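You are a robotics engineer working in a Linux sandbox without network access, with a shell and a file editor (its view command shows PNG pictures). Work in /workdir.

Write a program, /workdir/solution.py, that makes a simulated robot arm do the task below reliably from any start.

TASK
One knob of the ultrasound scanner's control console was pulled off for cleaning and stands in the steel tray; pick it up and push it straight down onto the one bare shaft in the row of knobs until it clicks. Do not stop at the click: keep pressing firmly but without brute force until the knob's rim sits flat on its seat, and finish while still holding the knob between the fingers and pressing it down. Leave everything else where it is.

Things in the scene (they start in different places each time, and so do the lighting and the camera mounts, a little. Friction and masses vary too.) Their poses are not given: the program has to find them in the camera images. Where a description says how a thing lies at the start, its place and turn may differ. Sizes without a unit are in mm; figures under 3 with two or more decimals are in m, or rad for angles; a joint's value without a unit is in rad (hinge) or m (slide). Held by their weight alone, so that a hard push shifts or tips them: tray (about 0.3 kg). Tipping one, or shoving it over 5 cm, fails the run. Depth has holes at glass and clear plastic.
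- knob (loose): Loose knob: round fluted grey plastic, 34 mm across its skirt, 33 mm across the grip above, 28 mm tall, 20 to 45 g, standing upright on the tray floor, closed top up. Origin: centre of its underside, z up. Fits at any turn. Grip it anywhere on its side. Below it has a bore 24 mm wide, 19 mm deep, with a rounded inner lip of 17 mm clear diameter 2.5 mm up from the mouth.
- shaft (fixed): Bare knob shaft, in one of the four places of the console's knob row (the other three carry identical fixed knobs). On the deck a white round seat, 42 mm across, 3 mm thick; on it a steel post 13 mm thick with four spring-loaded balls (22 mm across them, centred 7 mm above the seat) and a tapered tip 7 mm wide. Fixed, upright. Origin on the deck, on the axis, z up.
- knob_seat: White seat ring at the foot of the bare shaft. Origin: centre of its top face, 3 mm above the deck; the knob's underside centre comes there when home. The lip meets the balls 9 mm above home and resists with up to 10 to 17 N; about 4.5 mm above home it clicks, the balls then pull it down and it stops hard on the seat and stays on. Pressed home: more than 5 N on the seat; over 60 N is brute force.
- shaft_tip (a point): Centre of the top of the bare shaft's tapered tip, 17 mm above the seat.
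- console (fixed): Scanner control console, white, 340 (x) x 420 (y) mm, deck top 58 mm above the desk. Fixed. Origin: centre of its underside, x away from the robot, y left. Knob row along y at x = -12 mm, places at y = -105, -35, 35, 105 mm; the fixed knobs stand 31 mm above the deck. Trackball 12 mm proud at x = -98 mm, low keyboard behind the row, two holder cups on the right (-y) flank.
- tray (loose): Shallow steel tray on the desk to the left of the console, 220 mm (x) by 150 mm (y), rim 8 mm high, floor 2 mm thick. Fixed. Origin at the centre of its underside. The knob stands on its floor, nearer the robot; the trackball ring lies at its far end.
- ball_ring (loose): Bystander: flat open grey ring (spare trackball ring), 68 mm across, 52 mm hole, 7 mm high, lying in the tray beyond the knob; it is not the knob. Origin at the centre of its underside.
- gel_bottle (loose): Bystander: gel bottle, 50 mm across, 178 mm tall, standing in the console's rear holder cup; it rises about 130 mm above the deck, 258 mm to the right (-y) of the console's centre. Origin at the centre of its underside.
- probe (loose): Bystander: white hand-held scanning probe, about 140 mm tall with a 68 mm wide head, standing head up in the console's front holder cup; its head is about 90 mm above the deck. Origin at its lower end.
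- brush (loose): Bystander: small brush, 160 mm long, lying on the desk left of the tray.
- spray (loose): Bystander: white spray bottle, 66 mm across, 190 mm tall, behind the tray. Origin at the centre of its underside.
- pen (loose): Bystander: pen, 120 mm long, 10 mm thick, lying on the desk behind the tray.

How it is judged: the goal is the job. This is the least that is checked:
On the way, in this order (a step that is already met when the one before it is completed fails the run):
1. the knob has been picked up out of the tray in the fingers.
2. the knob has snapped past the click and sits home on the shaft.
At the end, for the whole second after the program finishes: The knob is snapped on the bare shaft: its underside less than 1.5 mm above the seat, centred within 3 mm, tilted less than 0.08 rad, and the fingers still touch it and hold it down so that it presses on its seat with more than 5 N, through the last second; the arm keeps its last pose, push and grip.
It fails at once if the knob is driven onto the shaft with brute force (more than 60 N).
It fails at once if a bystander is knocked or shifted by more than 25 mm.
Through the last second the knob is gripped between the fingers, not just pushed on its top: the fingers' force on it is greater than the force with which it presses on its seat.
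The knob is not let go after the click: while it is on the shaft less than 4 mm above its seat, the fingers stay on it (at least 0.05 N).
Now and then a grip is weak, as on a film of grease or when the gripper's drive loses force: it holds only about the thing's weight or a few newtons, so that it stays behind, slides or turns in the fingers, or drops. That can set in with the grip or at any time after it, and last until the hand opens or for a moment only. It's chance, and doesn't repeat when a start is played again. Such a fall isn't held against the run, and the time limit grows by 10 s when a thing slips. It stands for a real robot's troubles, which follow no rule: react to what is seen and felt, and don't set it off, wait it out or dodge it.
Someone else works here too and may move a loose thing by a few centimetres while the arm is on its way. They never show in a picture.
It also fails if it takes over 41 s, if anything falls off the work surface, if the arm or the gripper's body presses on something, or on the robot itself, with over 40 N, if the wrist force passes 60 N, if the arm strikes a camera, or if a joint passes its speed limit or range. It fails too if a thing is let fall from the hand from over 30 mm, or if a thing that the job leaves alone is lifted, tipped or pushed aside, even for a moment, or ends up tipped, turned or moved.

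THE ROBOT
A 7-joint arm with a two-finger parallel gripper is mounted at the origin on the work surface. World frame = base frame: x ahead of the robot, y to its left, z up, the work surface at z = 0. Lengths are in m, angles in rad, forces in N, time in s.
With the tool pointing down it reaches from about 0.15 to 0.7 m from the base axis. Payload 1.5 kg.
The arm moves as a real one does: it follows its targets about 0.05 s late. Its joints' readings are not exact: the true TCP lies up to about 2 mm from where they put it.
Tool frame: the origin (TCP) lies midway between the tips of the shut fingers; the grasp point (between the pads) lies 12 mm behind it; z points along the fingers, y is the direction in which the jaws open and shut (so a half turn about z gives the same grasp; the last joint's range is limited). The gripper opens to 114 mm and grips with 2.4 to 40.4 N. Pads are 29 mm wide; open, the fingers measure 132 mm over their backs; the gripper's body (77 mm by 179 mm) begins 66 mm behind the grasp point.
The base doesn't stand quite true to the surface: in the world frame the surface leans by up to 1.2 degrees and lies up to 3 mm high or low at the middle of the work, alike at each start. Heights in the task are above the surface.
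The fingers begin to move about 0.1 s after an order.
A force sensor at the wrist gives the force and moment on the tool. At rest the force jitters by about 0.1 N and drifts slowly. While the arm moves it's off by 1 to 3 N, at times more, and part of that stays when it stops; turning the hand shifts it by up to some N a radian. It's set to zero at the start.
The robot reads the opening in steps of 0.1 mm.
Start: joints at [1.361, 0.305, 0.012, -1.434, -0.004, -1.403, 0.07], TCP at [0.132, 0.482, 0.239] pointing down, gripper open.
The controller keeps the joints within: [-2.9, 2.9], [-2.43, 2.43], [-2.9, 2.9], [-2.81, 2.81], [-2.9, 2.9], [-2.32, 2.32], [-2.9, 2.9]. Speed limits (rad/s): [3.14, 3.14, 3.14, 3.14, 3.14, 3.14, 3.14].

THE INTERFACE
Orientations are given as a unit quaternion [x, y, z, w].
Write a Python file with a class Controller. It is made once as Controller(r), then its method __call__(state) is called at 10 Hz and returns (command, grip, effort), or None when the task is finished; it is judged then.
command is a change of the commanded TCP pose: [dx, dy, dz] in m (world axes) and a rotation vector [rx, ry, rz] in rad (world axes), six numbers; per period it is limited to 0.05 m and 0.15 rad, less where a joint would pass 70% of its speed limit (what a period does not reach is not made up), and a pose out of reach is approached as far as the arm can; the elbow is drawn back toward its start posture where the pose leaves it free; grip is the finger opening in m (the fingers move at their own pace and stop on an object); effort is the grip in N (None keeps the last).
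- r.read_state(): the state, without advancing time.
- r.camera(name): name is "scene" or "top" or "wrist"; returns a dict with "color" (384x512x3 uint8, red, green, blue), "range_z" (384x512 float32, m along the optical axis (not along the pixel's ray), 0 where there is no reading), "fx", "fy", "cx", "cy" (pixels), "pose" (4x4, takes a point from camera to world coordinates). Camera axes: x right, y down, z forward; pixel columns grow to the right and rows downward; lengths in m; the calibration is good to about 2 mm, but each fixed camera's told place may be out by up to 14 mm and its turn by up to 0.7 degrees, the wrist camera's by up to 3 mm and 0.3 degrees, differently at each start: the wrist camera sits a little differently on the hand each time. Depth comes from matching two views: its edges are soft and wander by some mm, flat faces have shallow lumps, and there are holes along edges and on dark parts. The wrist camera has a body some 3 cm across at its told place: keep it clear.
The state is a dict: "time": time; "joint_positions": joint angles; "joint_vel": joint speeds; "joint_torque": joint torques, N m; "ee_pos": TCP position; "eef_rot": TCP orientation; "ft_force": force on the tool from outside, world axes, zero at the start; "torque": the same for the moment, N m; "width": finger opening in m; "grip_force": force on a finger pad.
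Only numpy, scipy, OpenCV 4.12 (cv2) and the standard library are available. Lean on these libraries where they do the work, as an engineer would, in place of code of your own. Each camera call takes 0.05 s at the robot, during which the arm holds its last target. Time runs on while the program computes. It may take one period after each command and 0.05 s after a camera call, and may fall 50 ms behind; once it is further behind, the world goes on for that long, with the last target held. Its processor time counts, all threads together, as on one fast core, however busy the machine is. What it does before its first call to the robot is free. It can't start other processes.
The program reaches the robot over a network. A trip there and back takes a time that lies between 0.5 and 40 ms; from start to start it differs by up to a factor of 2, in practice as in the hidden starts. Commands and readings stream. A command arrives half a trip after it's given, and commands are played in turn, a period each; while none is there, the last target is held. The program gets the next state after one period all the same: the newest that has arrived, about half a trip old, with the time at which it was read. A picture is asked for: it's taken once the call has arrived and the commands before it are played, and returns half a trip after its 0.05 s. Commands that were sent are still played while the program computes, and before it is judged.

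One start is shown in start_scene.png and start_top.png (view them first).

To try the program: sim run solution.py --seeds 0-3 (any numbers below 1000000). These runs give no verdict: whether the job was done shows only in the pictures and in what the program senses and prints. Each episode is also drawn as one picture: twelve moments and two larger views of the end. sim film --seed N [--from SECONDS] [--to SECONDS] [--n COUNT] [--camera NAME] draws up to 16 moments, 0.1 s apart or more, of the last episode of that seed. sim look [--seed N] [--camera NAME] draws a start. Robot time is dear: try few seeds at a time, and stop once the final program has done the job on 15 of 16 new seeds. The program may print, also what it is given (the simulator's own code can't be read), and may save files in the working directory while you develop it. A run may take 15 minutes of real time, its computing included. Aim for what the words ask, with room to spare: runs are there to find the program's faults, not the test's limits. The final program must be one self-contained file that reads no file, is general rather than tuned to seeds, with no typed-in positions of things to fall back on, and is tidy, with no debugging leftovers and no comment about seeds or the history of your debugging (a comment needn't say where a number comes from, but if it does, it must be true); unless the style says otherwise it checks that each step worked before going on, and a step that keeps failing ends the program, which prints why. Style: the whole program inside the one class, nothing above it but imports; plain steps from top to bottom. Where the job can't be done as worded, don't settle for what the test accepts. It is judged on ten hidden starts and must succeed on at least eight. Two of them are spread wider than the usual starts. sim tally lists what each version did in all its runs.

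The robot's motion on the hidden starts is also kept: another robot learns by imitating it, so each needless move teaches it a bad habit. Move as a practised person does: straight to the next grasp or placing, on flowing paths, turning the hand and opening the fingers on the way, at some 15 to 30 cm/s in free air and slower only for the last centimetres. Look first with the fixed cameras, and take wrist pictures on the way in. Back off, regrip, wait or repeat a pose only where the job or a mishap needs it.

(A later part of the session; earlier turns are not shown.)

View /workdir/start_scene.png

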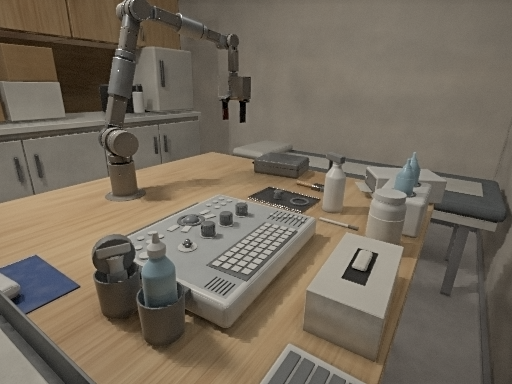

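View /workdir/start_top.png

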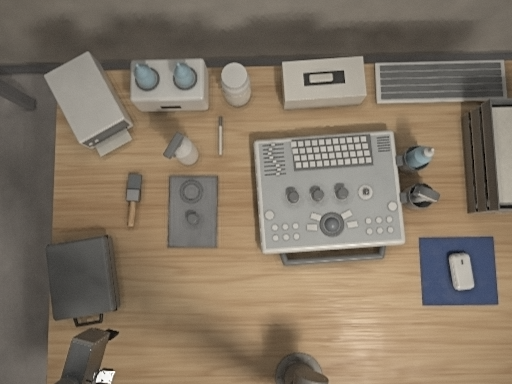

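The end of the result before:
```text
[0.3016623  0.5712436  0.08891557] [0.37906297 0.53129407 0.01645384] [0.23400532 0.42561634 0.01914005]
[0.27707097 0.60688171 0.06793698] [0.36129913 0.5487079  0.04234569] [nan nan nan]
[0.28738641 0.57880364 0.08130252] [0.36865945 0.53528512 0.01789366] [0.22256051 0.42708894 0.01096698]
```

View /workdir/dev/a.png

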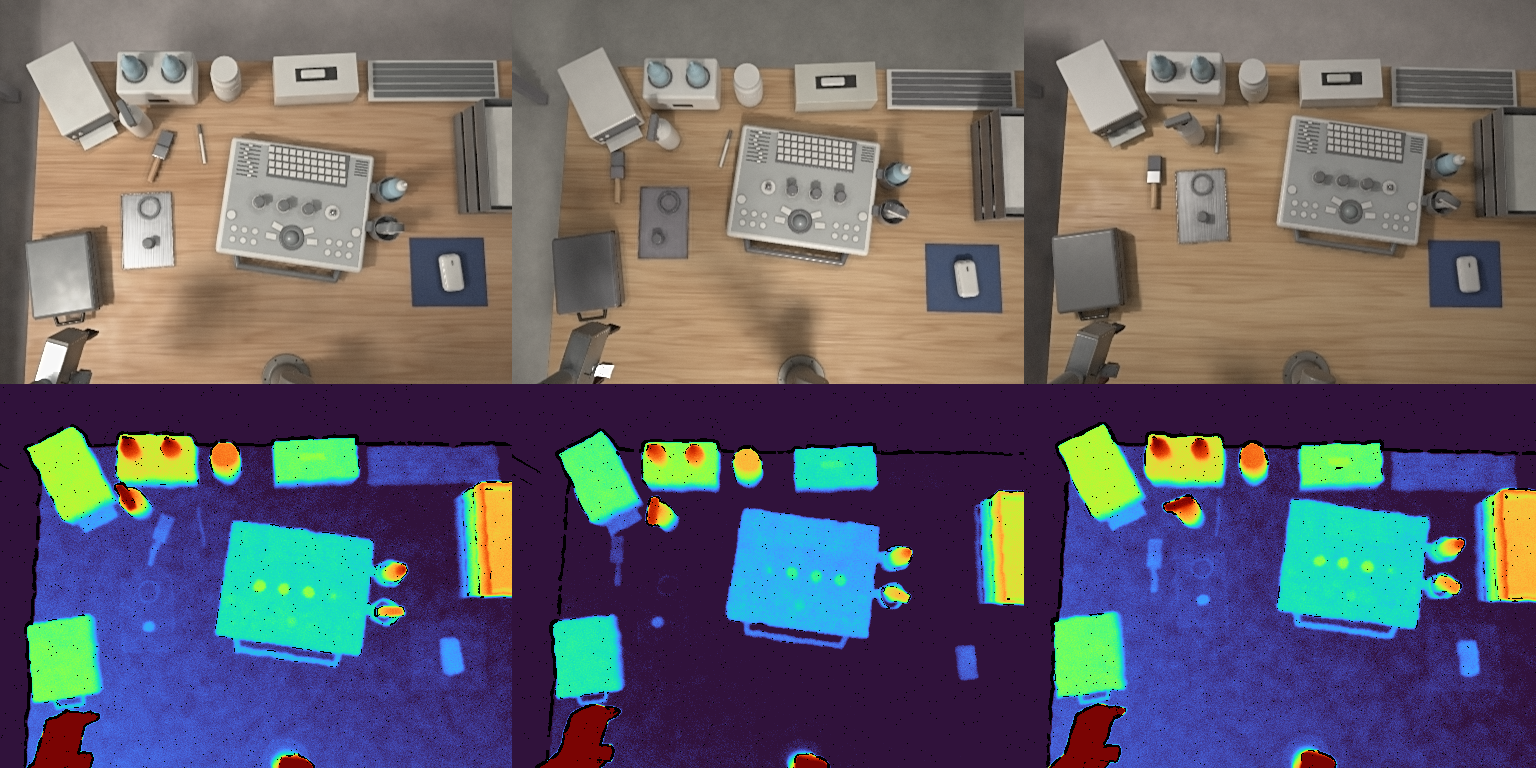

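```bash
cd /workdir; cat > solution.py <<'E'
import cv2
import numpy as np
from scipy import ndimage
from scipy.spatial.transform import Rotation


class Controller:
    """Takes the loose knob from the tray and presses it home on the console's bare shaft.

    The steps are generators that yield one command per period. Units: m, rad, s, N.
    A knob's position always means the centre of its top face.
    """

    DT = 0.1
    SPEED = 0.28
    ACCEL = 0.9
    STIFFNESS = 2300.0      # of the arm along the push, N/m

    DECK_HEIGHT = 0.058
    ROW = [(-0.012, y) for y in (-0.105, -0.035, 0.035, 0.105)]     # in the console's frame
    SEAT_RADIUS = 0.0205
    SEAT_RISE = 0.002       # above the deck's face as the depth pictures show it
    KNOB_HEIGHT = 0.028
    KNOB_WIDTH = 0.033

    OPENING = 0.060
    GRIP_DEPTH = 0.017      # fingertips below the knob's top
    GRIP_FORCE = 40.0
    CLICK_FORCE = 25.0      # most push used to pass the balls
    HOLD_FORCE = 15.0       # push kept on the seat

    def __init__(self, r):
        self.r = r
        self.program = self.steps()

    def __call__(self, state):
        self.state = state
        try:
            return next(self.program, None)
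        except RuntimeError as reason:
            print(f"Stopped: {reason}")
            return None

    # ------------------------------------------------------------------ the job

    def steps(self):
        self.start()
        knob = self.survey()
        for _ in range(4):
            if (yield from self.pick(knob)) and (yield from self.carry()) and (yield from self.fit()):
                print("The knob is home, gripped and pressed on its seat.")
                return
            print("The knob is not in the fingers: looking for it.")
            knob = yield from self.find_again()
        raise RuntimeError("the knob keeps escaping the fingers")

    def start(self):
        """Note how the wrist camera sits on the hand, and begin from the present pose."""
        camera = self.r.camera("wrist")["pose"]
        state = self.r.read_state()
        self.target = np.array(state["ee_pos"], float)
        self.attitude = self.wanted_attitude = Rotation.from_quat(state["eef_rot"])
        tool = np.eye(4)
        tool[:3, :3], tool[:3, 3] = self.attitude.as_matrix(), self.target
        self.tool_in_camera = np.linalg.solve(camera, tool)
        self.velocity, self.spin = np.zeros(3), np.zeros(3)
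        self.up = np.array([0.0, 0.0, 1.0])
        self.grip, self.effort = self.OPENING, self.GRIP_FORCE

    def survey(self):
        """Find the console, its bare shaft and the loose knob with the top camera."""
        for _ in range(3):
            view = self.look("top")
            if not self.find_console(view):
                continue
            left = np.array([-np.sin(self.heading), np.cos(self.heading)])
            knobs = [k for k in self.loose_knobs(view) if (k[:2] - self.console) @ left > 0.21]
            if knobs:
                return min(knobs, key=lambda k: np.linalg.norm(k[:2]))
        raise RuntimeError("the top camera shows no console with a bare shaft and a loose knob beside it")

    def pick(self, knob):
        """Come down on the knob, looking twice on the way in case it was moved, and grip it."""
        yaw = self.heading + 0.3
        self.grip, self.effort = self.OPENING, self.GRIP_FORCE
        self.face(yaw)
        rise, within = 0.04, 0.09
        for _ in range(6):
            yield from self.glide(knob + rise * self.up, within)
            view = self.look("wrist")
            seen = self.nearest_knob(view, knob)
            if seen is None:
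                seen = self.nearest_knob(self.look("top"), knob)
                knob = knob if seen is None else seen
                rise, within = 0.10, 0.02
                continue
            confirmed = within < 0.02 and np.linalg.norm(seen - knob) < 0.008
            knob, self.up = seen, view["up"]
            if confirmed:
                break
            yaw = self.clear_yaw(view, knob, yaw)
            self.face(yaw)
            rise, within = 0.025, 0.012
        else:
            raise RuntimeError("the wrist camera does not find the knob standing still and upright")
        yield from self.glide(knob - self.GRIP_DEPTH * self.up, 0.001, speed=0.12)
        for _ in range(3):
            if (yield from self.close()):
                return True
            if not self.holding():
                return False
            print("The grip is weak: gripping again.")
            yield from self.release()
        raise RuntimeError("the gripper does not reach its force")

    def carry(self):
        """Swing the knob over the console's knobs toward the shaft. False if it is lost."""
        start = self.target.copy()
        above = self.seat + 0.07 * self.up
        bend = start + self.limit(above - start, 0.11)
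        bend[2] = above[2] + 0.01
        if not (yield from self.glide(start + 0.06 * self.up, 0.04, laden=True)):
            return False
        self.face(self.heading - 1.05)      # the camera leads, so the knob does not hide the seat
        return ((yield from self.glide(bend, 0.06, laden=True))
                and (yield from self.glide(above, 0.05, laden=True)))

    def fit(self):
        """Line the knob up, press it home and see that it sits. False if it is lost."""
        if not (yield from self.line_up()):
            return False
        for _ in range(5):
            firm = yield from self.press()
            view = self.look("wrist")
            knob, axis = self.held_knob(view)
            if knob is None:
                return False
            offset = knob - self.KNOB_HEIGHT * axis - self.seat
            gap, aside = offset @ self.up, np.linalg.norm(np.cross(offset, self.up))
            tilt = np.linalg.norm(np.cross(axis, self.up))
            if firm and gap < 0.0013 and aside < 0.004 and tilt < 0.08:
                return True
            print(f"The press did not hold, with the knob {gap * 1000:.1f} mm above its seat.")
            if gap < 0.005:
                yield from self.regrip_in_touch(knob)
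            elif gap < 0.013 and aside < 0.005:
                yield from self.regrip(knob)
            else:
                yield from self.glide(self.target + 0.06 * self.up, 0.005)
                if not (yield from self.line_up()):
                    return False
        raise RuntimeError("the knob will not sit pressed on its seat")

    def line_up(self):
        """Measure seat and held knob in one picture, then bring the bore just over the shaft's tip."""
        for _ in range(3):
            view = self.look("wrist")
            knob, axis = self.held_knob(view)
            seat = self.find_seat(view)
            if knob is not None and seat is not None:
                break
            if not (yield from self.glide(self.target + 0.025 * self.up, 0.005, laden=True)):
                return False
        else:
            raise RuntimeError("the wrist camera does not show both the seat and the held knob's top")
        self.seat, self.up = seat, view["up"]
        knob_in_hand, axis_in_hand = view["attitude"].inv().apply([knob - view["tcp"], axis])
        self.face(self.heading - 1.05)
        upright, _ = Rotation.align_vectors([self.up], [self.wanted_attitude.apply(axis_in_hand)])
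        if upright.magnitude() > 0.7:
            raise RuntimeError("the knob has turned too far in the fingers")
        if upright.magnitude() > 0.05:
            self.wanted_attitude = upright * self.wanted_attitude
        self.home = seat + self.KNOB_HEIGHT * self.up - self.wanted_attitude.apply(knob_in_hand)
        arrived = ((yield from self.glide(self.home + 0.045 * self.up, 0.012, laden=True))
                   and (yield from self.glide(self.home + 0.018 * self.up, 0.003, speed=0.08, laden=True)))
        self.tare = np.array(self.state["ft_force"])
        return arrived

    def press(self):
        """Push down by feel, through the click, until the seat bears the holding force steadily."""
        steady = stalled = 0
        for _ in range(50):
            force = self.state["ft_force"] - self.tare
            push = force @ self.up
            gap = (self.state["ee_pos"] - self.home) @ self.up
            clicked = gap < 0.003
            error = (self.HOLD_FORCE if clicked else self.CLICK_FORCE) - push
            steady = steady + 1 if clicked and abs(error) < 3 else 0
            stalled = stalled + 1 if not clicked and error < 3 else 0
            sliding = gap < -0.005
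            on_tip = gap > 0.013 and push > 8
            if sliding or on_tip or stalled > 6 or not self.holding():
                break
            if steady >= 3:
                return self.state["grip_force"] > 0.7 * self.GRIP_FORCE
            down = np.clip(0.4 * error / self.STIFFNESS, -0.002, 0.0025)
            side = force - push * self.up
            give = self.limit(0.00015 * (side - self.limit(side, 2.5)), 0.0005)
            self.velocity = (give - down * self.up) / self.DT
            yield from self.send()
        self.velocity = np.zeros(3)
        return False

    # ------------------------------------------------------------------ mishaps

    def regrip(self, knob):
        """Take a fresh grip on a knob that rests on the shaft's balls, short of the click."""
        yield from self.ease_off()
        yield from self.release()
        self.face(self.heading - 1.05)
        gap = (knob - self.seat) @ self.up - self.KNOB_HEIGHT
        yield from self.glide(self.at_grip_height(knob), 0.001, speed=0.08)
        yield from self.close()
        self.home = self.state["ee_pos"] - gap * self.up

    def regrip_in_touch(self, knob):
        """Take a fresh grip on a knob that has clicked; one finger leans on it throughout."""
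        yield from self.ease_off()
        self.effort = 2.5
        yield from self.nudge(np.zeros(3), 2)
        yield from self.nudge(self.at_grip_height(knob) - self.state["ee_pos"], 4)
        jaw = self.attitude.apply([0, 1, 0])
        yield from self.nudge(0.005 * jaw, 4)
        self.grip = self.state["width"]
        for stroke in [0.001] * 8 + [-0.002] * 4:
            self.grip += stroke
            yield from self.nudge(stroke / 2 * jaw, 1)
        yield from self.close()
        yield from self.nudge(-0.005 * jaw, 2)
        self.home = np.array(self.state["ee_pos"])

    def find_again(self):
        """Open the hand above the place where the knob was lost and look for it."""
        lost = self.state["ee_pos"] - 0.1 * self.velocity
        lookout = np.array([lost[0], lost[1], lost[2] + 0.06])
        self.grip = self.OPENING
        for _ in range(3):
            yield from self.glide(lookout, 0.002)
            for camera in ("wrist", "top"):
                knob = self.nearest_knob(self.look(camera), lost)
                if knob is not None:
                    return knob
            lookout = lookout + 0.05 * self.up
        raise RuntimeError("the knob was lost and is nowhere to be seen standing upright")

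    # ------------------------------------------------------------------ moving

    def send(self):
        """One period at the present velocity, with the hand turning toward its wanted attitude."""
        turn = (self.wanted_attitude * self.attitude.inv()).as_rotvec()
        self.spin = self.spin + self.limit(self.pursue(turn, 1.1, 2.5) - self.spin, 4.0 * self.DT)
        self.attitude = Rotation.from_rotvec(self.spin * self.DT) * self.attitude
        self.target = self.target + self.velocity * self.DT
        yield np.r_[self.velocity, self.spin] * self.DT, self.grip, self.effort

    def glide(self, goal, within, speed=SPEED, laden=False):
        """Head for a goal in free air, and hand over still moving when near. False if the knob is lost."""
        for _ in range(70):
            if laden and not self.holding():
                return False
            turning = within < 0.02 and (self.wanted_attitude * self.attitude.inv()).magnitude() > 0.05
            if np.linalg.norm(goal - self.target) <= within and not turning:
                return True
            wanted = self.pursue(goal - self.target, speed, 0.5)
            self.velocity = self.velocity + self.limit(wanted - self.velocity, self.ACCEL * self.DT)
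            yield from self.send()
            if np.linalg.norm(self.velocity) < 0.13:    # when slow, the reading shows the tracking error
                expected = self.target - 0.06 * self.velocity
                self.target = self.target + 0.25 * (self.state["ee_pos"] - expected)
        raise RuntimeError("the arm does not reach its goal")

    def nudge(self, shift, periods):
        """Shift the target evenly, whether or not the hand is free to follow."""
        self.velocity = shift / (periods * self.DT)
        for _ in range(periods):
            yield from self.send()
        self.velocity = np.zeros(3)

    def ease_off(self):
        """Take the push off without lifting."""
        yield from self.nudge((self.state["ee_pos"] - self.target) @ self.up * self.up, 2)

    def close(self):
        """Shut the fingers. True once they squeeze something of the knob's width at full force."""
        self.grip, self.effort = 0.0, self.GRIP_FORCE
        for _ in range(8):
            yield from self.nudge(np.zeros(3), 1)
            if self.holding() and self.state["grip_force"] > 0.7 * self.GRIP_FORCE:
                return True
        return False

    def release(self):
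        self.grip = self.KNOB_WIDTH + 0.016
        yield from self.nudge(np.zeros(3), 3)

    def holding(self):
        return abs(self.state["width"] - self.KNOB_WIDTH) < 0.004

    def at_grip_height(self, knob):
        tcp = self.state["ee_pos"]
        return tcp + ((knob - tcp) @ self.up - self.GRIP_DEPTH) * self.up

    def face(self, yaw):
        """Want the fingers square to the surface, with the camera's side of the hand toward yaw."""
        jaw = np.cross([np.cos(yaw), np.sin(yaw), 0.0], self.up)
        jaw /= np.linalg.norm(jaw)
        self.wanted_attitude = Rotation.from_matrix(np.c_[np.cross(self.up, jaw), jaw, -self.up])

    def pursue(self, way, speed, braking):
        """The velocity along a way from which one can still brake at its end."""
        slack = braking * self.DT / 2
        stoppable = np.sqrt(2 * braking * np.linalg.norm(way) + slack ** 2) - slack
        return self.limit(way / self.DT, min(speed, stoppable))

    @staticmethod
    def limit(vector, length):
        return vector * min(1.0, length / (np.linalg.norm(vector) + 1e-12))

    # ------------------------------------------------------------------ seeing

    def look(self, camera):
        """A picture, with each pixel's world point and height above the desk (NaN in holes)."""
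        view = dict(self.r.camera(camera), name=camera)
        depth = np.where(view["range_z"] > 0, view["range_z"], np.float32("nan"))
        rows, cols = np.indices(depth.shape, np.float32, sparse=True)
        local = np.dstack([(cols - view["cx"]) / view["fx"] * depth,
                           (rows - view["cy"]) / view["fy"] * depth, depth])
        points = cv2.transform(local.astype(np.float32), view["pose"][:3])

        # Desk and deck are parallel, so with the deck lowered they make one plane.
        sample = points[::5, ::5].reshape(-1, 3).astype(float)
        sample = sample[(np.abs(sample[:, 2] - 0.03) < 0.06) & (np.hypot(*sample.T[:2]) < 0.8)]
        sample[sample[:, 2] > self.DECK_HEIGHT / 2, 2] -= self.DECK_HEIGHT
        if len(sample) < 100:
            raise RuntimeError(f"the {camera} camera shows neither desk nor deck")
        view["up"], level = self.fit_plane(sample, (0.02, 0.008, 0.004, 0.002))
        view["points"] = points
        view["height"] = cv2.transform(points, np.r_[view["up"], -level][None])
        if camera == "wrist":
            tool = view["pose"] @ self.tool_in_camera
            view["tcp"], view["attitude"] = tool[:3, 3], Rotation.from_matrix(tool[:3, :3])
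        return view

    def find_console(self, view):
        """Place the console by its outline; the one low place in its row is the bare shaft."""
        level = np.abs(view["height"] - self.DECK_HEIGHT) < 0.011
        labels, count = ndimage.label(self.tidy(ndimage.binary_fill_holes(level), 25))
        if count == 0:
            return False
        deck = level & (labels == 1 + np.argmax(np.bincount(labels.ravel())[1:]))
        centre, size, angle = cv2.minAreaRect(view["points"][deck][:, :2].copy())
        if not np.allclose(sorted(size), (0.34, 0.42), atol=0.025):
            return False
        short_side = angle if size[0] < size[1] else angle + 90
        self.console, self.heading = np.array(centre), np.radians((short_side + 90) % 180 - 90)
        row = self.console + self.ROW @ Rotation.from_euler("z", self.heading).as_matrix()[:2, :2].T
        spots = [self.around(view, place, 0.013) for place in row]
        rises = np.array([np.median(view["height"][spot]) for spot in spots]) - self.DECK_HEIGHT
        bare = np.argmin(rises)
        self.fixed_knobs = np.delete(row, bare, axis=0)
        self.seat = np.r_[row[bare], self.DECK_HEIGHT + self.SEAT_RISE]
        return np.sum(rises > 0.02) == 3

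    def loose_knobs(self, view):
        """Everything of a knob's size that stands on desk or deck, other than the fixed knobs."""
        knobs = []
        for floor in (0.0, self.DECK_HEIGHT):
            rise = view["height"] - floor
            labels, _ = ndimage.label(self.tidy(rise > 0.02, 3))
            for label, box in enumerate(ndimage.find_objects(labels), 1):
                blob = (labels[box] == label) & (rise[box] > 0.02)
                if not 30 < blob.sum() < 8000:
                    continue
                points = view["points"][box][blob]
                centre, size, _ = cv2.minAreaRect(points[:, :2].copy())
                if (0.022 < min(size) and max(size) < 0.043 and np.hypot(*centre) < 0.8
                        and 0.024 < np.percentile(rise[box][blob], 70) < 0.038
                        and np.linalg.norm(self.fixed_knobs - centre, axis=1).min() > 0.03):
                    knobs.append(np.r_[centre, np.percentile(points[:, 2], 70)])
        return knobs

    def nearest_knob(self, view, place):
        """The loose knob nearest to a place; from the wrist, only one that stands closed top up."""
        for knob in sorted(self.loose_knobs(view), key=lambda k: np.linalg.norm(k[:2] - place[:2])):
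            if view["name"] != "wrist":
                return knob
            knob, axis = self.top_face(view, knob)
            if knob is not None and axis[2] > 0.95:
                return knob
        return None

    def held_knob(self, view):
        return self.top_face(view, view["tcp"] - view["attitude"].apply([0, 0, self.GRIP_DEPTH]))

    def top_face(self, view, guess):
        """Centre and axis of a knob's flat round top near a guess, or None twice."""
        near = self.around(view, guess, 0.03) & (np.abs(view["points"][..., 2] - guess[2]) < 0.025)
        if near.sum() < 200:
            return None, None
        box = ndimage.find_objects(near.astype(np.uint8))[0]
        points, near = view["points"][box], near[box]
        centre = guess
        for _ in range(2):
            core = points[near & (np.linalg.norm(points[..., :2] - centre[:2], axis=2) < 0.011)]
            if len(core) < 50:
                return None, None
            axis, level = self.fit_plane(core, (0.006, 0.003, 0.0015))
            flat = near & (np.abs(points @ axis - level) < 0.0025)
            pixel = np.linalg.norm(centre - view["pose"][:3, 3]) / view["fx"]
            face = points[flat & self.tidy(flat, int(0.012 / pixel) | 1)]
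            if len(face) < 100:
                return None, None
            middle, size, _ = cv2.minAreaRect(face[:, :2].copy())
            centre = np.r_[middle, (level - axis[:2] @ middle) / axis[2]]
        return (centre, axis) if 0.023 < min(size) and max(size) < 0.038 else (None, None)

    def find_seat(self, view):
        """Centre of the white seat: match its rim in the colour picture, laid flat on the deck."""
        cell, reach = 0.0005, 0.032
        deck = self.around(view, self.seat, 0.06) & (np.abs(view["height"] - self.DECK_HEIGHT) < 0.006)
        if deck.sum() < 500:
            return None
        up = view["up"]
        level = np.median(view["points"][deck] @ up) + self.SEAT_RISE
        dy, dx = np.mgrid[-115:116, -115:116] * cell
        x, y = self.seat[0] + dx, self.seat[1] + dy
        grid = np.dstack([x, y, (level - up[0] * x - up[1] * y) / up[2]])
        local = cv2.transform(grid, np.linalg.inv(view["pose"])[:3])
        pixels = np.float32(local[..., :2] / local[..., 2:] * (view["fx"], view["fy"]) + (view["cx"], view["cy"]))
        grey = np.float32(cv2.cvtColor(view["color"], cv2.COLOR_RGB2GRAY))
        shade = np.log(cv2.remap(grey, pixels, None, cv2.INTER_LINEAR) + 10)
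        rise = cv2.remap(view["height"], pixels, None, cv2.INTER_NEAREST) - self.DECK_HEIGHT
        open_deck = ~ndimage.maximum_filter(rise > 0.022, 7)

        slopes = [cv2.Sobel(shade, -1, 0, 1), cv2.Sobel(shade, -1, 1, 0)]
        weight = open_deck / (np.hypot(*slopes) + 0.1)
        spokes = np.mgrid[-46:47, -46:47]
        radius = np.hypot(*spokes) + 1e-9
        rim = np.exp(-0.5 * (radius - self.SEAT_RADIUS / cell) ** 2)
        match = -sum(cv2.filter2D(slope * weight, -1, rim / rim.sum() * spoke / radius)
                     for slope, spoke in zip(slopes, spokes))
        match[np.hypot(dx, dy) > reach] = 0
        best = np.unravel_index(np.argmax(match), match.shape)
        return grid[best] if match[best] > 0.35 else None

    def clear_yaw(self, view, knob, yaw):
        """The turn of the hand nearest to yaw at which nothing stands under the open fingers."""
        offsets = view["points"][self.around(view, knob, 0.06)] - knob
        rise = offsets @ self.up + self.KNOB_HEIGHT
        obstacles = offsets[(rise > 0.005) & (rise < 0.04)]

        def crowding(turn):
            across, along, _ = np.abs(obstacles @ Rotation.from_euler("z", yaw + turn).as_matrix()).T
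            return max(10, np.sum((across < 0.017) & (along > 0.023) & (along < self.OPENING / 2 + 0.015)))

        return yaw + min((0.0, -0.4, 0.4, -0.8, 0.8, -1.2, 1.2, -1.6), key=crowding)

    @staticmethod
    def fit_plane(points, tolerances):
        """Upward normal and offset of a near-level plane, refitted to ever closer points."""
        design = np.c_[points[:, :2], np.ones(len(points))]
        fit = np.array([0.0, 0.0, np.median(points[:, 2])])
        for tolerance in tolerances:
            close = np.abs(points[:, 2] - design @ fit) < tolerance
            fit = np.linalg.lstsq(design[close], points[close, 2], rcond=None)[0]
        plane = np.array([-fit[0], -fit[1], 1.0, fit[2]]) / np.sqrt(1 + fit[:2] @ fit[:2])
        return plane[:3], plane[3]

    @staticmethod
    def around(view, place, radius):
        """Mask of the pixels whose points lie within a radius of a place, seen from above."""
        points = view["points"]
        return (points[..., 0] - float(place[0])) ** 2 + (points[..., 1] - float(place[1])) ** 2 < radius ** 2

    @staticmethod
    def tidy(mask, size):
        """Fill a mask's pinholes and drop its parts narrower than size pixels."""
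        mask = cv2.morphologyEx(mask.astype(np.uint8), cv2.MORPH_CLOSE, np.ones((3, 3), np.uint8))
        return cv2.morphologyEx(mask, cv2.MORPH_OPEN, cv2.getStructuringElement(cv2.MORPH_ELLIPSE, (size, size))) > 0
E
cat > dev/tail.py <<'E'

import pickle, time
Base=Controller
np.set_printoptions(precision=1,suppress=True,linewidth=200)
class Controller(Base):
    def __init__(s,r):
        super().__init__(r); s.log=[]; s.pics=[]; s.id=None; s.weak=False
    def look(s,c):
        v=super().look(c)
        if s.id is None: s.id='%d'%(abs(v['pose'][0,3])*1e7%1e5)
        s.pics.append({k:v[k] for k in('color','range_z','fx','fy','cx','cy','pose','name')}); s.log.append('pic %d %s'%(len(s.pics)-1,c)); return v
    def nearest_knob(s,v,p):
        k=super().nearest_knob(v,p); print('knob',v['name'],None if k is None else (k-p)*1e3,end='; '); return k
    def held_knob(s,v):
        k,a=super().held_knob(v)
        if k is None: print('held None')
        else: print('held',v['attitude'].inv().apply(k-v['tcp'])*1e3,'tilt %.3f'%np.linalg.norm(np.cross(a,s.up)),'off',(k-.028*a-s.seat)*1e3)
        return k,a
    def find_seat(s,v):
        k=super().find_seat(v); print('seat',None if k is None else (k-s.seat)*1e3,'%.2f'%s.score,end='; '); return k
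    def hook(s,o,ph): return o
    def __call__(s,st):
        o=super().__call__(st); g=s.program; ph=[]
        while g is not None and o is not None: ph.append(g.__name__); g=g.gi_yieldfrom
        ph='/'.join(ph[1:-1])
        if ('carry' in ph or 'press' in ph or 'line' in ph) and st['grip_force']<25 and not s.weak: s.weak=True; print('LOW FORCE',st['time'],ph)
        s.log.append('%.2f %s %s F%s w%.1f g%.1f v%.0f %s'%(st['time'],s.target*1e3,st['ee_pos']*1e3,st['ft_force'],st['width']*1e3,st['grip_force'],np.linalg.norm(s.velocity)*1e3,ph))
        if o is None:
            if hasattr(s,'tare'): print('end-home',(st['ee_pos']-s.home)*1e3,'F',st['ft_force'],'tare',s.tare,'grip %.1f'%st['grip_force'],end=' ')
            print('id',s.id)
            open('/workdir/dev/log_%s.txt'%s.id,'w').write('\n'.join(s.log)+'\n'); pickle.dump(s.pics,open('/workdir/dev/p_%s.pkl'%s.id,'wb'))
            return None
        return s.hook(o,ph)
E
cat > dev/go.sh <<'E'
cd /workdir; (sed 's/^        return grid\[best\]/        self.score=match[best]\n&/' solution.py; cat dev/tail.py $2) > dev/dbg.py; sim run dev/dbg.py --seeds $1 | grep -v "drawn\|printed:" | sed 's/(forces smoothed.*limit)//'
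E
python3 -c "import scipy;print(scipy.__version__)"; sh dev/go.sh 0-2; cat dev/log_64707.txt
```

```text
1.16.1
seed 0: ran (8.12 s)
  peaks : {'wrist_N': 19.23, 'joint_speed': 0.29}
    knob wrist [-15.1  -0.3  -7.3]; knob wrist [ 1.  -0.2  0.1]; LOW FORCE 3.1167 carry/glide
    held [ -1.   -1.3 -16.2] tilt 0.012 off [-5.1 39.9 60.2]
    seat [-7.5  0.5  0. ] 0.74; held [ -1.   -1.1 -16.3] tilt 0.005 off [ 0.2 -0.3  0.3]
    The knob is home, gripped and pressed on its seat.
    end-home [ 0.3 -0.5  0.1] F [-1.3 -0.1 15.4] tare [-0.2 -0.8 -0.2] grip 40.0 id 64707
seed 1: ran (11.07 s)
  peaks : {'wrist_N': 25.36, 'joint_speed': 0.4}
    knob wrist [  0.4 -14.9   1.3]; knob wrist [-0.4 -1.3  0.3]; held [  0.   -3.9 -16.9] tilt 0.004 off [-17.2  54.   56.5]
    seat [  4.5 -14.    0.5] 0.69; LOW FORCE 4.0667 fit/line_up/glide
    held [  0.5  -3.2 -14.2] tilt 0.008 off [ 2.  -0.8  0.7]
    The press did not hold, with the knob 0.8 mm above its seat.
    held [  4.4  -4.  -15.9] tilt 0.010 off [ 2.5 -1.4  0.8]
    The knob is home, gripped and pressed on its seat.
    end-home [ 0.5 -0.1 -0.3] F [ 0.9  2.7 15.3] tare [-0.8 -0.2 -0.3] grip 40.0 id 92790
seed 2: ran (8.42 s)
  peaks : {'wrist_N': 18.38, 'joint_speed': 0.35}
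    knob wrist [-19.7   1.3  -6.7]; knob wrist [ 0.9  1.  -0.1]; held [ -0.8  -1.7 -18.4] tilt 0.004 off [-7.  36.  62.8]
    seat [-13.5   1.   -3.6] 0.76; held [ -0.6  -1.3 -18.5] tilt 0.008 off [1.4 0.5 0.3]
    The knob is home, gripped and pressed on its seat.
    end-home [1.5 0.4 0.2] F [-1.5  1.3 17.2] tare [-0.1 -0.7  0.4] grip 40.0 id 79192
3 run
pic 0 top
0.00 [136.3 479.9 232.2] [128.9 482.2 236.5] F[0. 0. 0.] w114.2 g0.0 v90 pick/glide
0.21 [151.3 475.6 223.9] [131.  482.6 236. ] F[-1.8  1.5  0.5] w114.2 g0.0 v180 pick/glide
0.31 [174.  468.6 211.1] [143.9 479.1 232.1] F[-1.1  0.8  1.1] w107.3 g0.0 v270 pick/glide
0.41 [197.5 461.4 197.7] [163.1 473.4 221.9] F[-1.8  0.1  0.8] w96.5 g0.0 v280 pick/glide
0.51 [221.  454.2 184.4] [187.6 465.7 208.7] F[-0.7  0.6 -0. ] w85.3 g0.0 v280 pick/glide
0.61 [244.5 447.  171. ] [211.5 458.5 195.3] F[-1.3  0.4 -0. ] w74.0 g0.0 v280 pick/glide
0.71 [268.1 439.7 157.7] [235.1 451.6 181.9] F[-1.6 -0.5  0.6] w63.2 g0.0 v280 pick/glide
0.81 [291.6 432.5 144.3] [258.7 444.6 168.5] F[-1.4 -0.4 -0.4] w60.4 g0.0 v280 pick/glide
0.91 [315.1 425.3 130.9] [282.1 437.1 154.7] F[-0.1 -0.7 -1.1] w60.1 g0.0 v280 pick/glide
1.01 [338.6 418.1 117.6] [304.5 428.2 139.9] F[ 0.9  0.2 -0.7] w60.0 g0.0 v280 pick/glide
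pic 1 wrist
1.11 [354.6 411.5  99.4] [327.2 420.3 126.3] F[ 0.3  0.3 -0.2] w60.0 g0.0 v251 pick/glide
1.26 [366.4 406.3  84.1] [348.1 414.4 112. ] F[-2.5  1.8  0.4] w60.0 g0.0 v199 pick/glide
1.36 [375.2 402.5  72.7] [363.2 410.3  96.1] F[ 0.6  1.1 -0.7] w60.0 g0.0 v149 pick/glide
1.46 [381.  399.9  65. ] [376.4 401.8  82.5] F[ 1.5 -1.8 -0.5] w60.0 g0.0 v99 pick/glide
pic 2 wrist
1.56 [382.9 399.5  53.7] [383.2 400.2  72.2] F[-0.1  0.  -0. ] w60.0 g0.0 v120 pick/glide
1.72 [383.9 399.7  42. ] [385.7 400.6  62.2] F[1.  0.5 0.5] w60.0 g0.0 v120 pick/glide
1.82 [383.9 399.8  29.9] [382.2 402.3  48.8] F[-0.8  1.  -0.8] w60.0 g0.0 v120 pick/glide
1.92 [384.1 399.5  21.8] [383.4 400.5  36.2] F[ 1.2 -0.3  0.2] w60.0 g0.0 v80 pick/glide
2.02 [384.2 399.4  19.4] [384.3 399.2  25.9] F[ 0.2 -0.4 -0.2] w60.0 g0.0 v22 pick/glide
2.12 [384.4 399.1  19.4] [384.9 398.3  20.9] F[-0.3 -0.7 -0.1] w60.0 g0.0 v0 pick/close/nudge
2.22 [384.4 399.1  19.4] [385.9 398.6  20.1] F[ 0.  -0.3  0. ] w60.0 g0.0 v0 pick/close/nudge
2.32 [384.4 399.1  19.4] [385.8 398.2  19.3] F[0.1 0.  0.3] w53.0 g0.0 v0 pick/close/nudge
2.42 [384.4 399.1  19.4] [385.7 398.   18.6] F[ 0.2 -0.3 -0.3] w42.2 g0.0 v0 pick/close/nudge
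2.52 [384.5 399.   28.4] [385.6 397.8  18.1] F[ 0.2 -0.5 -0.4] w32.0 g40.1 v90 carry/glide
2.62 [385.  398.6  46.1] [385.5 397.7  21.7] F[ 0.3 -0.3 -1. ] w31.9 g40.0 v180 carry/glide
2.72 [386.7 389.6  64.3] [384.  395.6  35.3] F[ 0.7  1.  -2. ] w31.9 g40.0 v204 carry/glide
2.82 [389.9 371.7  81.8] [385.5 394.9  54.3] F[ 1.3  1.9 -0.8] w31.9 g40.0 v252 carry/glide
2.92 [393.8 349.4  98.3] [387.6 382.7  73.5] F[ 1.   0.3 -0.7] w31.9 g40.0 v280 carry/glide
3.02 [397.2 330.2 112.5] [393.8 363.3  91.9] F[-0.3 -2.2  1.4] w31.9 g40.0 v242 carry/glide
3.12 [401.5 306.2 119.2] [396.7 339.6 107.6] F[ 0.2 -0.9 -0.8] w32.5 g3.3 v253 carry/glide
3.22 [406.5 278.6 119.9] [401.7 320.7 118.3] F[-0.9 -0.7  0.7] w31.8 g40.0 v280 carry/glide
3.32 [411.5 251.1 120.6] [406.6 294.6 121.8] F[ 1.6 -2.4 -0.3] w31.8 g40.0 v280 carry/glide
3.42 [416.5 223.5 121.3] [410.7 265.5 122.1] F[-1.4 -1.1  0.6] w31.8 g40.0 v280 carry/glide
3.52 [421.5 196.  121.9] [415.  237.5 122.6] F[ 1.1  0.1 -1.5] w31.8 g40.0 v280 carry/glide
3.62 [426.5 168.5 122.6] [420.6 210.1 123.3] F[-0.3 -1.  -1.8] w31.8 g40.0 v280 carry/glide
3.72 [431.5 140.9 123.3] [425.6 182.6 124. ] F[-0.4 -1.3 -0.4] w31.8 g40.0 v280 carry/glide
3.82 [436.5 113.4 124. ] [430.8 155.1 124.7] F[ 1.6 -0.8 -0.6] w31.8 g40.0 v280 carry/glide
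3.92 [441.5  85.8 124.7] [436.2 127.6 125.4] F[ 0.7 -0.7 -1.6] w31.8 g40.0 v280 carry/glide
4.02 [446.5  58.3 125.3] [441.5 100.2 126.2] F[-0.4  0.5  0.5] w31.8 g40.0 v280 carry/glide
4.12 [451.5  30.7 126. ] [446.8  72.4 126.9] F[ 1.2 -1.8 -0.4] w31.8 g40.0 v280 carry/glide
4.22 [456.5   3.2 126.7] [448.8  44.5 127.9] F[ 0.1 -2.1  0.5] w31.8 g40.0 v280 carry/glide
4.32 [461.5 -24.3 127.4] [453.8  16.1 129.1] F[ 0.1 -1.1 -0.2] w31.8 g40.0 v280 carry/glide
4.42 [466.5 -51.9 128.1] [459.6 -11.8 130. ] F[-1.2 -0.4 -0.2] w31.8 g40.0 v280 carry/glide
4.52 [471.1 -77.3 128.7] [464.8 -39.3 130.7] F[ 0.3 -0.7 -1.1] w31.8 g40.0 v258 carry/glide
4.62 [474.8 -97.7 129.2] [469.9 -66.3 131.4] F[ 0.2 -1.4 -0.4] w31.8 g40.0 v208 carry/glide
pic 3 wrist
4.72 [ 473.7 -113.4  123.8] [473.7 -91.2 132. ] F[-0.4 -1.7 -0.3] w31.8 g40.0 v166 fit/line_up/glide
4.87 [ 472.5 -124.   119.6] [ 473.3 -105.   129.9] F[-2.1 -1.5 -0.5] w31.8 g40.0 v115 fit/line_up/glide
4.97 [ 472.9 -126.7  113.1] [ 477.2 -119.2  126.3] F[ 1.4 -0.3  0.7] w31.8 g40.0 v79 fit/line_up/glide
5.07 [ 472.6 -128.8  105.9] [ 474.2 -130.3  120.5] F[-0.2 -3.  -0.9] w31.8 g40.0 v80 fit/line_up/glide
5.17 [ 472.3 -129.3   98.1] [ 474.7 -125.7  111. ] F[-0.5 -2.  -1.2] w31.8 g40.0 v80 fit/line_up/glide
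5.27 [ 471.6 -130.1   91.2] [ 473.6 -125.1  102.1] F[ 0.5 -1.7 -0.4] w31.8 g40.0 v70 fit/line_up/glide
5.37 [ 471.6 -129.7   88.5] [ 472.2 -127.6   94.3] F[-0.2 -0.8 -0.2] w31.8 g40.0 v25 fit/press
5.47 [ 471.6 -129.7   86. ] [ 471.2 -129.7   89.4] F[-0.4 -1.  -0.4] w31.8 g40.0 v25 fit/press
5.57 [ 471.5 -129.6   83.5] [ 471.3 -130.5   87.2] F[-0.2 -1.3 -0. ] w31.8 g40.0 v25 fit/press
5.67 [ 471.5 -129.6   81. ] [ 471.4 -130.    84.7] F[ 0.4 -1.   0. ] w31.8 g40.0 v25 fit/press
5.77 [ 471.5 -129.5   78.5] [ 471.5 -129.4   82.2] F[ 0.3 -1.1 -0.2] w31.8 g40.0 v25 fit/press
5.87 [ 471.5 -129.5   76. ] [ 472.1 -130.9   80.6] F[ 0.3 -1.9  5.3] w31.8 g40.0 v25 fit/press
5.97 [ 471.4 -129.5   73.9] [ 472.2 -131.5   80. ] F[ 0.5 -1.1 12.8] w31.8 g40.0 v21 fit/press
6.07 [ 471.4 -129.4   71.4] [ 472.2 -131.1   77.8] F[ 0.  -1.   6.9] w31.8 g40.0 v25 fit/press
6.17 [ 471.4 -129.4   68.9] [ 471.7 -130.6   72.4] F[ 1.1 -1.5 -1.8] w31.8 g40.0 v25 fit/press
6.27 [ 471.4 -129.4   68.2] [ 471.6 -130.7   72. ] F[ 0.  -1.1 10.7] w31.8 g40.0 v7 fit/press
6.37 [ 471.4 -129.4   68.8] [ 471.6 -130.7   72. ] F[-1.3  0.2 18.6] w31.8 g40.0 v7 fit/press
6.47 [ 471.4 -129.4   69.4] [ 471.6 -130.7   72. ] F[-1.8  0.3 18.5] w31.8 g40.0 v6 fit/press
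6.57 [ 471.4 -129.4   69.7] [ 471.6 -130.7   72. ] F[-1.7  0.  16.6] w31.8 g40.0 v3 fit/press
6.67 [ 471.4 -129.4   69.9] [ 471.6 -130.7   72. ] F[-1.4 -0.  15.8] w31.8 g40.0 v2 fit/press
pic 4 wrist
6.77 [ 471.4 -129.4   69.9] [ 471.6 -130.7   72. ] F[-1.3 -0.1 15.4] w31.8 g40.0 v2
```

```bash
cd /workdir; tail -n +36 dev/log_92790.txt; ls pics
```

```text
3.42 [423.5 195.  123.6] [410.7 236.1 120.9] F[1.  0.3 1.4] w31.9 g40.0 v280 carry/glide
3.52 [432.6 168.6 125.1] [421.  209.5 122.7] F[-3.  -0.3  0. ] w31.9 g40.0 v280 carry/glide
3.62 [441.6 142.1 126.5] [430.1 182.9 124. ] F[ 0.1 -0.3 -1.9] w31.9 g40.0 v280 carry/glide
3.72 [449.2 119.9 127.7] [437.7 155.7 125.4] F[-0.1  0.3 -0.7] w31.9 g40.0 v235 carry/glide
pic 3 wrist
3.82 [454.8  98.8 123.7] [444.4 129.3 127.6] F[ 0.4  0.1 -0.6] w31.9 g40.0 v222 fit/line_up/glide
3.97 [459.2  82.4 120.5] [451.7 110.4 126.6] F[-1.8  3.8 -3.5] w31.9 g40.0 v172 fit/line_up/glide
4.07 [462.2  70.8 118.3] [456.2  92.4 122.7] F[-0.3  1.  -0. ] w32.6 g5.3 v122 fit/line_up/glide
4.17 [464.2  63.5 116.9] [460.6  74.1 120.2] F[-0.6 -1.3  0.2] w31.8 g40.0 v68 fit/line_up/glide
4.27 [464.5  62.3 116.6] [462.9  66.9 118.1] F[ 0.4 -0.3 -0.1] w31.8 g40.0 v12 fit/line_up/glide
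4.37 [464.5  62.3 116.6] [464.2  63.1 117.1] F[-0.   0.1  1.1] w31.8 g40.0 v1 fit/line_up/glide
4.47 [464.5  62.3 116.6] [464.7  62.7 116.9] F[-0.5  0.3 -0.4] w31.8 g40.0 v1 fit/line_up/glide
4.57 [464.3  62.7 108.7] [464.5  63.8 116.9] F[ 0.1  0.2 -0. ] w31.8 g40.0 v80 fit/line_up/glide
4.67 [464.2  62.9 101. ] [464.5  64.4 114.6] F[-0.1 -0.3 -0.1] w31.8 g40.0 v80 fit/line_up/glide
4.77 [464.1  62.8  93.3] [466.2  64.2 106.8] F[-0.3  0.2 -0. ] w31.8 g40.0 v80 fit/line_up/glide
4.87 [463.9  62.7  89.6] [466.   64.2  98.1] F[-0.4  0.8 -0.2] w31.8 g40.0 v37 fit/line_up/glide
4.97 [463.9  62.8  87.1] [464.4  63.3  91.5] F[-0.8 -0.2 -0.3] w31.8 g40.0 v25 fit/press
5.07 [463.8  62.8  84.6] [464.1  62.6  88.4] F[-0.9  0.2 -0.2] w31.8 g40.0 v25 fit/press
5.17 [463.8  62.8  82.1] [465.1  62.5  86.2] F[0.3 0.4 0.8] w31.8 g40.0 v25 fit/press
5.27 [463.7  62.9  79.6] [465.4  62.6  84.3] F[-0.   1.1  6.1] w31.8 g40.0 v25 fit/press
5.37 [463.7  62.9  77.1] [467.   62.5  83. ] F[0.4 0.8 9.9] w31.8 g40.0 v25 fit/press
5.47 [463.6  62.9  74.6] [467.1  62.6  80.5] F[0.7 0.6 4.9] w31.8 g40.0 v25 fit/press
5.57 [464.   63.1  72.1] [465.8  62.8  75.6] F[ 4.5  1.  -2.5] w31.8 g40.0 v25 fit/press
5.67 [464.   63.1  70. ] [465.6  62.7  75.2] F[-0.5  1.  13. ] w31.8 g40.0 v20 fit/press
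5.77 [463.9  63.1  69.7] [465.6  62.7  75.1] F[-1.5  1.7 23.1] w31.8 g40.0 v3 fit/press
5.87 [463.9  63.2  69.9] [465.6  62.7  75.1] F[-2.7  1.6 25.7] w31.8 g40.0 v2 fit/press
5.97 [463.8  63.2  69.9] [465.6  62.7  75.1] F[-2.8  1.4 24.6] w31.8 g40.0 v1 fit/press
6.07 [463.7  63.3  69.8] [465.6  62.7  75.1] F[-2.6  1.3 24.5] w31.8 g40.0 v1 fit/press
6.17 [463.7  63.3  69.8] [465.6  62.7  75.1] F[-2.6  1.2 24.6] w31.8 g40.0 v1 fit/press
6.27 [463.6  63.3  69.8] [465.6  62.7  75.1] F[-2.6  1.3 24.7] w31.8 g40.0 v1 fit/press
pic 4 wrist
6.37 [463.7  63.3  72.4] [465.6  62.7  75.1] F[-2.6  1.2 24.6] w31.8 g40.0 v27 fit/regrip_in_touch/ease_off/nudge
6.53 [463.7  63.3  75.1] [465.6  62.7  75.2] F[-1.2  0.7 16.6] w31.8 g40.0 v27 fit/regrip_in_touch/ease_off/nudge
6.62 [463.7  63.3  75.1] [466.   62.6  75.2] F[0.2 0.5 8.7] w31.8 g40.0 v0 fit/regrip_in_touch/nudge
6.72 [463.7  63.3  75.1] [466.2  62.9  74.4] F[2.  0.6 4.8] w32.6 g2.5 v0 fit/regrip_in_touch/nudge
6.83 [463.7  63.3  74.7] [465.9  63.   74. ] F[3.1 1.1 3.7] w32.6 g2.5 v4 fit/regrip_in_touch/nudge
6.92 [463.7  63.3  74.3] [465.4  63.   74. ] F[3.2 1.3 3.9] w32.6 g2.5 v4 fit/regrip_in_touch/nudge
7.03 [463.7  63.3  73.8] [464.9  63.1  73.9] F[3.8 1.2 4. ] w32.5 g2.5 v4 fit/regrip_in_touch/nudge
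7.12 [463.7  63.3  73.4] [464.5  63.1  73.8] F[3.9 1.4 4.2] w32.5 g2.5 v4 fit/regrip_in_touch/nudge
7.22 [462.7  62.5  73.4] [464.3  63.2  73.7] F[4.1 1.4 4.1] w32.5 g2.5 v12 fit/regrip_in_touch/nudge
7.33 [461.7  61.8  73.4] [464.   63.3  73.5] F[4.6 1.9 3.9] w32.7 g2.6 v12 fit/regrip_in_touch/nudge
7.42 [460.7  61.   73.4] [462.8  62.4  73.6] F[4.3 1.9 3.8] w35.6 g2.5 v12 fit/regrip_in_touch/nudge
7.53 [459.7  60.3  73.5] [461.8  61.7  73.6] F[4.2 1.9 3.6] w38.0 g2.5 v12 fit/regrip_in_touch/nudge
7.62 [459.3  60.   73.5] [460.8  61.   73.6] F[4.4 2.  3.5] w40.5 g2.5 v5 fit/regrip_in_touch/nudge
7.72 [458.9  59.7  73.5] [460.1  60.4  73.6] F[4.7 2.  3.7] w42.4 g2.5 v5 fit/regrip_in_touch/nudge
7.83 [458.5  59.4  73.5] [459.8  60.1  73.6] F[4.5 2.3 4. ] w43.2 g2.5 v5 fit/regrip_in_touch/nudge
7.92 [458.1  59.   73.5] [459.4  59.8  73.6] F[4.6 1.8 3.7] w44.2 g2.5 v5 fit/regrip_in_touch/nudge
8.03 [457.7  58.7  73.5] [459.   59.5  73.6] F[4.7 2.2 3.7] w45.2 g2.5 v5 fit/regrip_in_touch/nudge
8.12 [457.3  58.4  73.5] [458.6  59.2  73.6] F[4.8 2.  3.7] w46.2 g2.5 v5 fit/regrip_in_touch/nudge
8.22 [456.9  58.1  73.5] [458.2  58.9  73.6] F[4.6 2.1 3.6] w47.1 g2.5 v5 fit/regrip_in_touch/nudge
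8.32 [456.5  57.8  73.5] [457.8  58.6  73.6] F[4.5 2.1 3.6] w48.1 g2.5 v5 fit/regrip_in_touch/nudge
8.43 [457.3  58.4  73.5] [457.4  58.3  73.6] F[4.5 2.  3.6] w49.2 g2.5 v10 fit/regrip_in_touch/nudge
8.53 [458.1  59.   73.5] [457.4  58.4  73.6] F[4.3 2.1 4. ] w49.1 g2.4 v10 fit/regrip_in_touch/nudge
8.62 [458.9  59.7  73.5] [457.5  58.7  73.4] F[4.5 2.  4. ] w48.5 g2.5 v10 fit/regrip_in_touch/nudge
8.72 [459.7  60.3  73.5] [458.   59.2  73.4] F[4.7 1.8 2.9] w47.0 g2.5 v10 fit/regrip_in_touch/nudge
8.82 [459.7  60.3  73.5] [458.3  59.9  73.5] F[4.6 1.7 1.9] w45.7 g2.5 v0 fit/regrip_in_touch/close/nudge
8.93 [459.7  60.3  73.5] [459.6  61.5  73.7] F[5.5 3.2 1.2] w41.2 g3.4 v0 fit/regrip_in_touch/close/nudge
9.03 [459.7  60.3  73.5] [462.1  63.8  73.9] F[ 9.3  5.  -1.2] w33.7 g5.2 v0 fit/regrip_in_touch/close/nudge
9.12 [461.7  61.8  73.4] [462.5  64.4  73.9] F[ 8.7  4.9 -0.3] w31.9 g40.0 v25 fit/regrip_in_touch/nudge
9.22 [463.7  63.3  73.4] [462.5  64.4  73.9] F[ 7.7  3.8 -2.5] w31.9 g40.0 v25 fit/regrip_in_touch/nudge
9.32 [464.1  63.6  70.9] [462.6  64.5  73.9] F[ 5.5  3.  -1.2] w31.9 g40.0 v25 fit/press
9.43 [464.4  63.9  69.5] [462.7  64.5  73.7] F[3.8 3.1 6.8] w31.9 g40.0 v14 fit/press
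9.53 [464.5  64.   69.1] [462.8  64.5  73.6] F[ 1.8  2.9 12.4] w31.9 g40.0 v5 fit/press
9.62 [464.6  64.2  69.1] [463.   64.5  73.6] F[ 1.1  2.7 14.5] w31.9 g40.0 v2 fit/press
pic 5 wrist
9.72 [464.6  64.2  69.1] [463.1  64.4  73.5] F[ 0.9  2.7 15.3] w31.9 g40.0 v2 
film_11_0.png
film_11_1.png
film_11_2.png
film_7_3.png
film_8_3.png
```

```bash
cd /workdir; python3 - <<'E'
s=open('solution.py').read()
def rep(a,b,n=1):
    global s
    assert s.count(a)>=1,a
    s=s.replace(a,b)
rep('''            firm = yield from self.press()
''','''            felt = yield from self.press()
''')
a=s.index("            if firm and gap"); b=s.index('        raise RuntimeError("the knob will not sit')
s=s[:a]+'''            depth = (knob - view["tcp"]) @ self.up      # too deep, and the fingertips would bear on the seat
            sound_grip = felt != "sliding" and self.squeezing() and depth < self.GRIP_DEPTH + 0.006
            if felt == "firm" and sound_grip and gap < 0.0015 and aside < 0.004 and tilt < 0.08:
                return True
            print(f"The press felt {felt}, with the knob {gap * 1000:.1f} mm above its seat.")
            self.home = view["tcp"] - gap * self.up
            if gap > 0.013 or aside > 0.006:
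                if not sound_grip:
                    yield from self.regrip(knob)
                yield from self.glide(self.target + 0.06 * self.up, 0.005)
                if not (yield from self.line_up()):
                    return False
            elif not sound_grip:
                yield from (self.regrip(knob) if gap > 0.005 else self.regrip_in_touch(knob))
'''+s[b:]
rep('''                if not sound_grip:
                    yield from self.regrip(knob)
                yield from self.glide''','''                yield from self.glide''')
a=s.index("    def press"); b=s.index("            down = np.clip")
s=s[:a]+'''    def press(self):
        """Push down by feel, through the click. Tells how it ended: "firm", "sliding" or "blocked"."""
        steady = 0
        for _ in range(40):
            self.velocity = np.zeros(3)
            force = self.state["ft_force"] - self.tare
            push = force @ self.up
            gap = (self.state["ee_pos"] - self.home) @ self.up
            clicked = gap < 0.0045
            error = (self.HOLD_FORCE if clicked else self.CLICK_FORCE) - push
            steady = steady + 1 if abs(error) < 3 else 0
            if gap < -0.004 or not self.holding():
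                return "sliding"
            if gap > 0.014 and push > 10:
                return "blocked"
            if steady >= 3:
                return "firm" if clicked else "blocked"
'''+s[b:]
rep('''        self.velocity = np.zeros(3)
        return False
''','''        return "blocked"
''')
rep('''            if self.holding() and self.state["grip_force"] > 0.7 * self.GRIP_FORCE:''','''            if self.squeezing():''')
rep('''    def at_grip_height''','''    def squeezing(self):
        return self.holding() and self.state["grip_force"] > 0.7 * self.GRIP_FORCE

    def at_grip_height''')
rep('''        if not (yield from self.glide(start + 0.06 * self.up, 0.04, laden=True)):
            return False
        self.face(self.heading - 1.05)      # the camera leads, so the knob does not hide the seat
        return ((yield from self.glide(bend''','''        self.face(self.heading + self.FIT_YAW)
        return ((yield from self.glide(start + 0.06 * self.up, 0.04, laden=True))
                and (yield from self.glide(bend''')
rep("self.heading - 1.05","self.heading + self.FIT_YAW")
rep("self.heading + 0.3","self.heading + self.PICK_YAW")
rep('''    OPENING = 0.060
''','''    PICK_YAW = 0.2          # of the hand's camera side, from the console's x axis
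    FIT_YAW = -1.0          # the camera leads on the way in, so the knob does not hide the seat
    OPENING = 0.060
''')
rep("self.pursue(turn, 1.1, 2.5)","self.pursue(turn, 1.2, 3.0)")
rep("self.glide(bend, 0.06,","self.glide(bend, 0.07,")
open('solution.py','w').write(s)
E
sh dev/go.sh 4-11
```

```text
seed 4: ran (7.52 s)
  peaks : {'wrist_N': 18.15, 'joint_speed': 0.32}
    knob wrist [ 0.3 -0.8  7.4]; knob wrist [1.1 0.2 0.4]; LOW FORCE 3.1167 carry/glide
    held [ -1.   -2.  -18.5] tilt 0.014 off [-12.3  32.8  59.5]
    seat [ 8.  -0.5 -2.8] 0.77; held [ -1.   -1.6 -18.7] tilt 0.005 off [ 0.4 -0.4  0.7]
    The knob is home, gripped and pressed on its seat.
    end-home [ 0.8 -0.4  0.5] F [-1.1  0.8 15.7] tare [ 0.9 -0.4  0.1] grip 40.0 id 19729
seed 5: ran (7.52 s)
  peaks : {'wrist_N': 19.11, 'joint_speed': 0.31}
    knob wrist [-4.9 -2.9  9.8]; knob wrist [0.5 0.5 0.1]; held [ -0.7  -1.3 -18.1] tilt 0.010 off [-18.5  52.2  59.4]
    seat [-1.   0.  -2.3] 0.57; held [ -0.7  -1.4 -18.3] tilt 0.012 off [1.1 0.1 0.6]
    The knob is home, gripped and pressed on its seat.
    end-home [ 0.8 -0.4  0.5] F [-1.1  0.4 15.3] tare [-0.6  0.1 -0.5] grip 40.0 id 32451
seed 6: ran (8.12 s)
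  peaks : {'wrist_N': 18.23, 'joint_speed': 0.44}
    knob wrist [2.9 5.8 1.9]; knob wrist [0.6 0.  0.2]; held [  0.1  -1.2 -18. ] tilt 0.004 off [-7.9 46.3 60.3]
    seat [0.5 8.  0. ] 0.72; held [ -0.3  -0.9 -18.3] tilt 0.003 off [ 0.9 -1.   0.3]
    The knob is home, gripped and pressed on its seat.
    end-home [ 1.1 -1.5  0.1] F [-1.5  0.7 16.9] tare [ 0.4 -1.2  0.3] grip 40.0 id 69834
seed 7: ran (7.82 s)
  peaks : {'wrist_N': 16.74, 'joint_speed': 0.3}
    knob wrist [-1.9  4.7  3.5]; knob wrist [ 0.6 -0.4  0.1]; held [  0.3  -2.7 -18.3] tilt 0.004 off [-8.2 36.2 60.4]
    seat [-0.5  5.  -1.6] 0.78; held [ -0.2  -2.3 -17.1] tilt 0.010 off [ 0.3 -1.1  0.4]
    The knob is home, gripped and pressed on its seat.
    end-home [ 1.1 -1.5  1.5] F [-2.   0.3 16.2] tare [-0.1 -0.7 -0.5] grip 40.0 id 38698
seed 8: ran (7.95 s)
  peaks : {'wrist_N': 19.84, 'joint_speed': 0.39}
    knob wrist [-5.9  8.5 -1.2]; knob wrist [0.7 0.6 0. ]; held [ -0.7  -3.1 -18.3] tilt 0.002 off [-9.3 41.4 59.9]
    seat [-2.5 10.  -1.7] 0.75; held [ -1.1  -0.2 -18.5] tilt 0.002 off [-0.9 -1.1  0.6]
    The knob is home, gripped and pressed on its seat.
    end-home [1.4 0.2 0.5] F [-0.5  2.9 15.2] tare [-0.   0.7 -0.2] grip 40.0 id 52416
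seed 9: ran (8.42 s)
  peaks : {'wrist_N': 17.53, 'joint_speed': 0.32}
    knob wrist [-19.9  -2.2  -0.5]; knob wrist [ 0.7 -0.4 -0.3]; held [ -0.3  -0.8 -18. ] tilt 0.001 off [-16.5  52.2  60.2]
    seat [-12.5  -5.5  -2.5] 0.66; held [ -0.   -0.6 -18.2] tilt 0.009 off [1.2 0.5 0.2]
    The knob is home, gripped and pressed on its seat.
    end-home [ 1.3  0.7 -0.1] F [-2.1  1.3 15.5] tare [-0.7 -0.5 -0.7] grip 40.0 id 89820
seed 10: ran (7.65 s)
  peaks : {'wrist_N': 17.51, 'joint_speed': 0.36}
    knob wrist [-10.1   1.6  -1.2]; knob wrist [1.9 0.9 0.3]; held [ -1.   -4.1 -18.8] tilt 0.005 off [-12.2  46.8  60.9]
    seat [ 0.5  2.5 -3.6] 0.74; held [ -1.5  -3.8 -19. ] tilt 0.004 off [0.9 0.  0.6]
    The knob is home, gripped and pressed on its seat.
    end-home [ 1.3 -0.4  0.5] F [-1.8  0.6 16.8] tare [ 0.4 -0.4 -1. ] grip 40.0 id 10068
seed 11: ran (7.16 s)
  peaks : {'wrist_N': 19.64, 'joint_speed': 0.42}
    knob wrist [ 6.6  0.3 -6.5]; knob wrist [ 0.1  1.5 -0.1]; held [ -0.6  -0.8 -17.3] tilt 0.017 off [-13.9  49.8  53.1]
    seat [11.   1.5  0.1] 0.62; held [ -0.3  -0.8 -17.4] tilt 0.014 off [0.6 0.9 0.7]
    The knob is home, gripped and pressed on its seat.
    end-home [0.6 0.8 0.6] F [-1.6  1.8 14.7] tare [-0.4 -0.3 -0.3] grip 40.0 id 62230
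8 run
```

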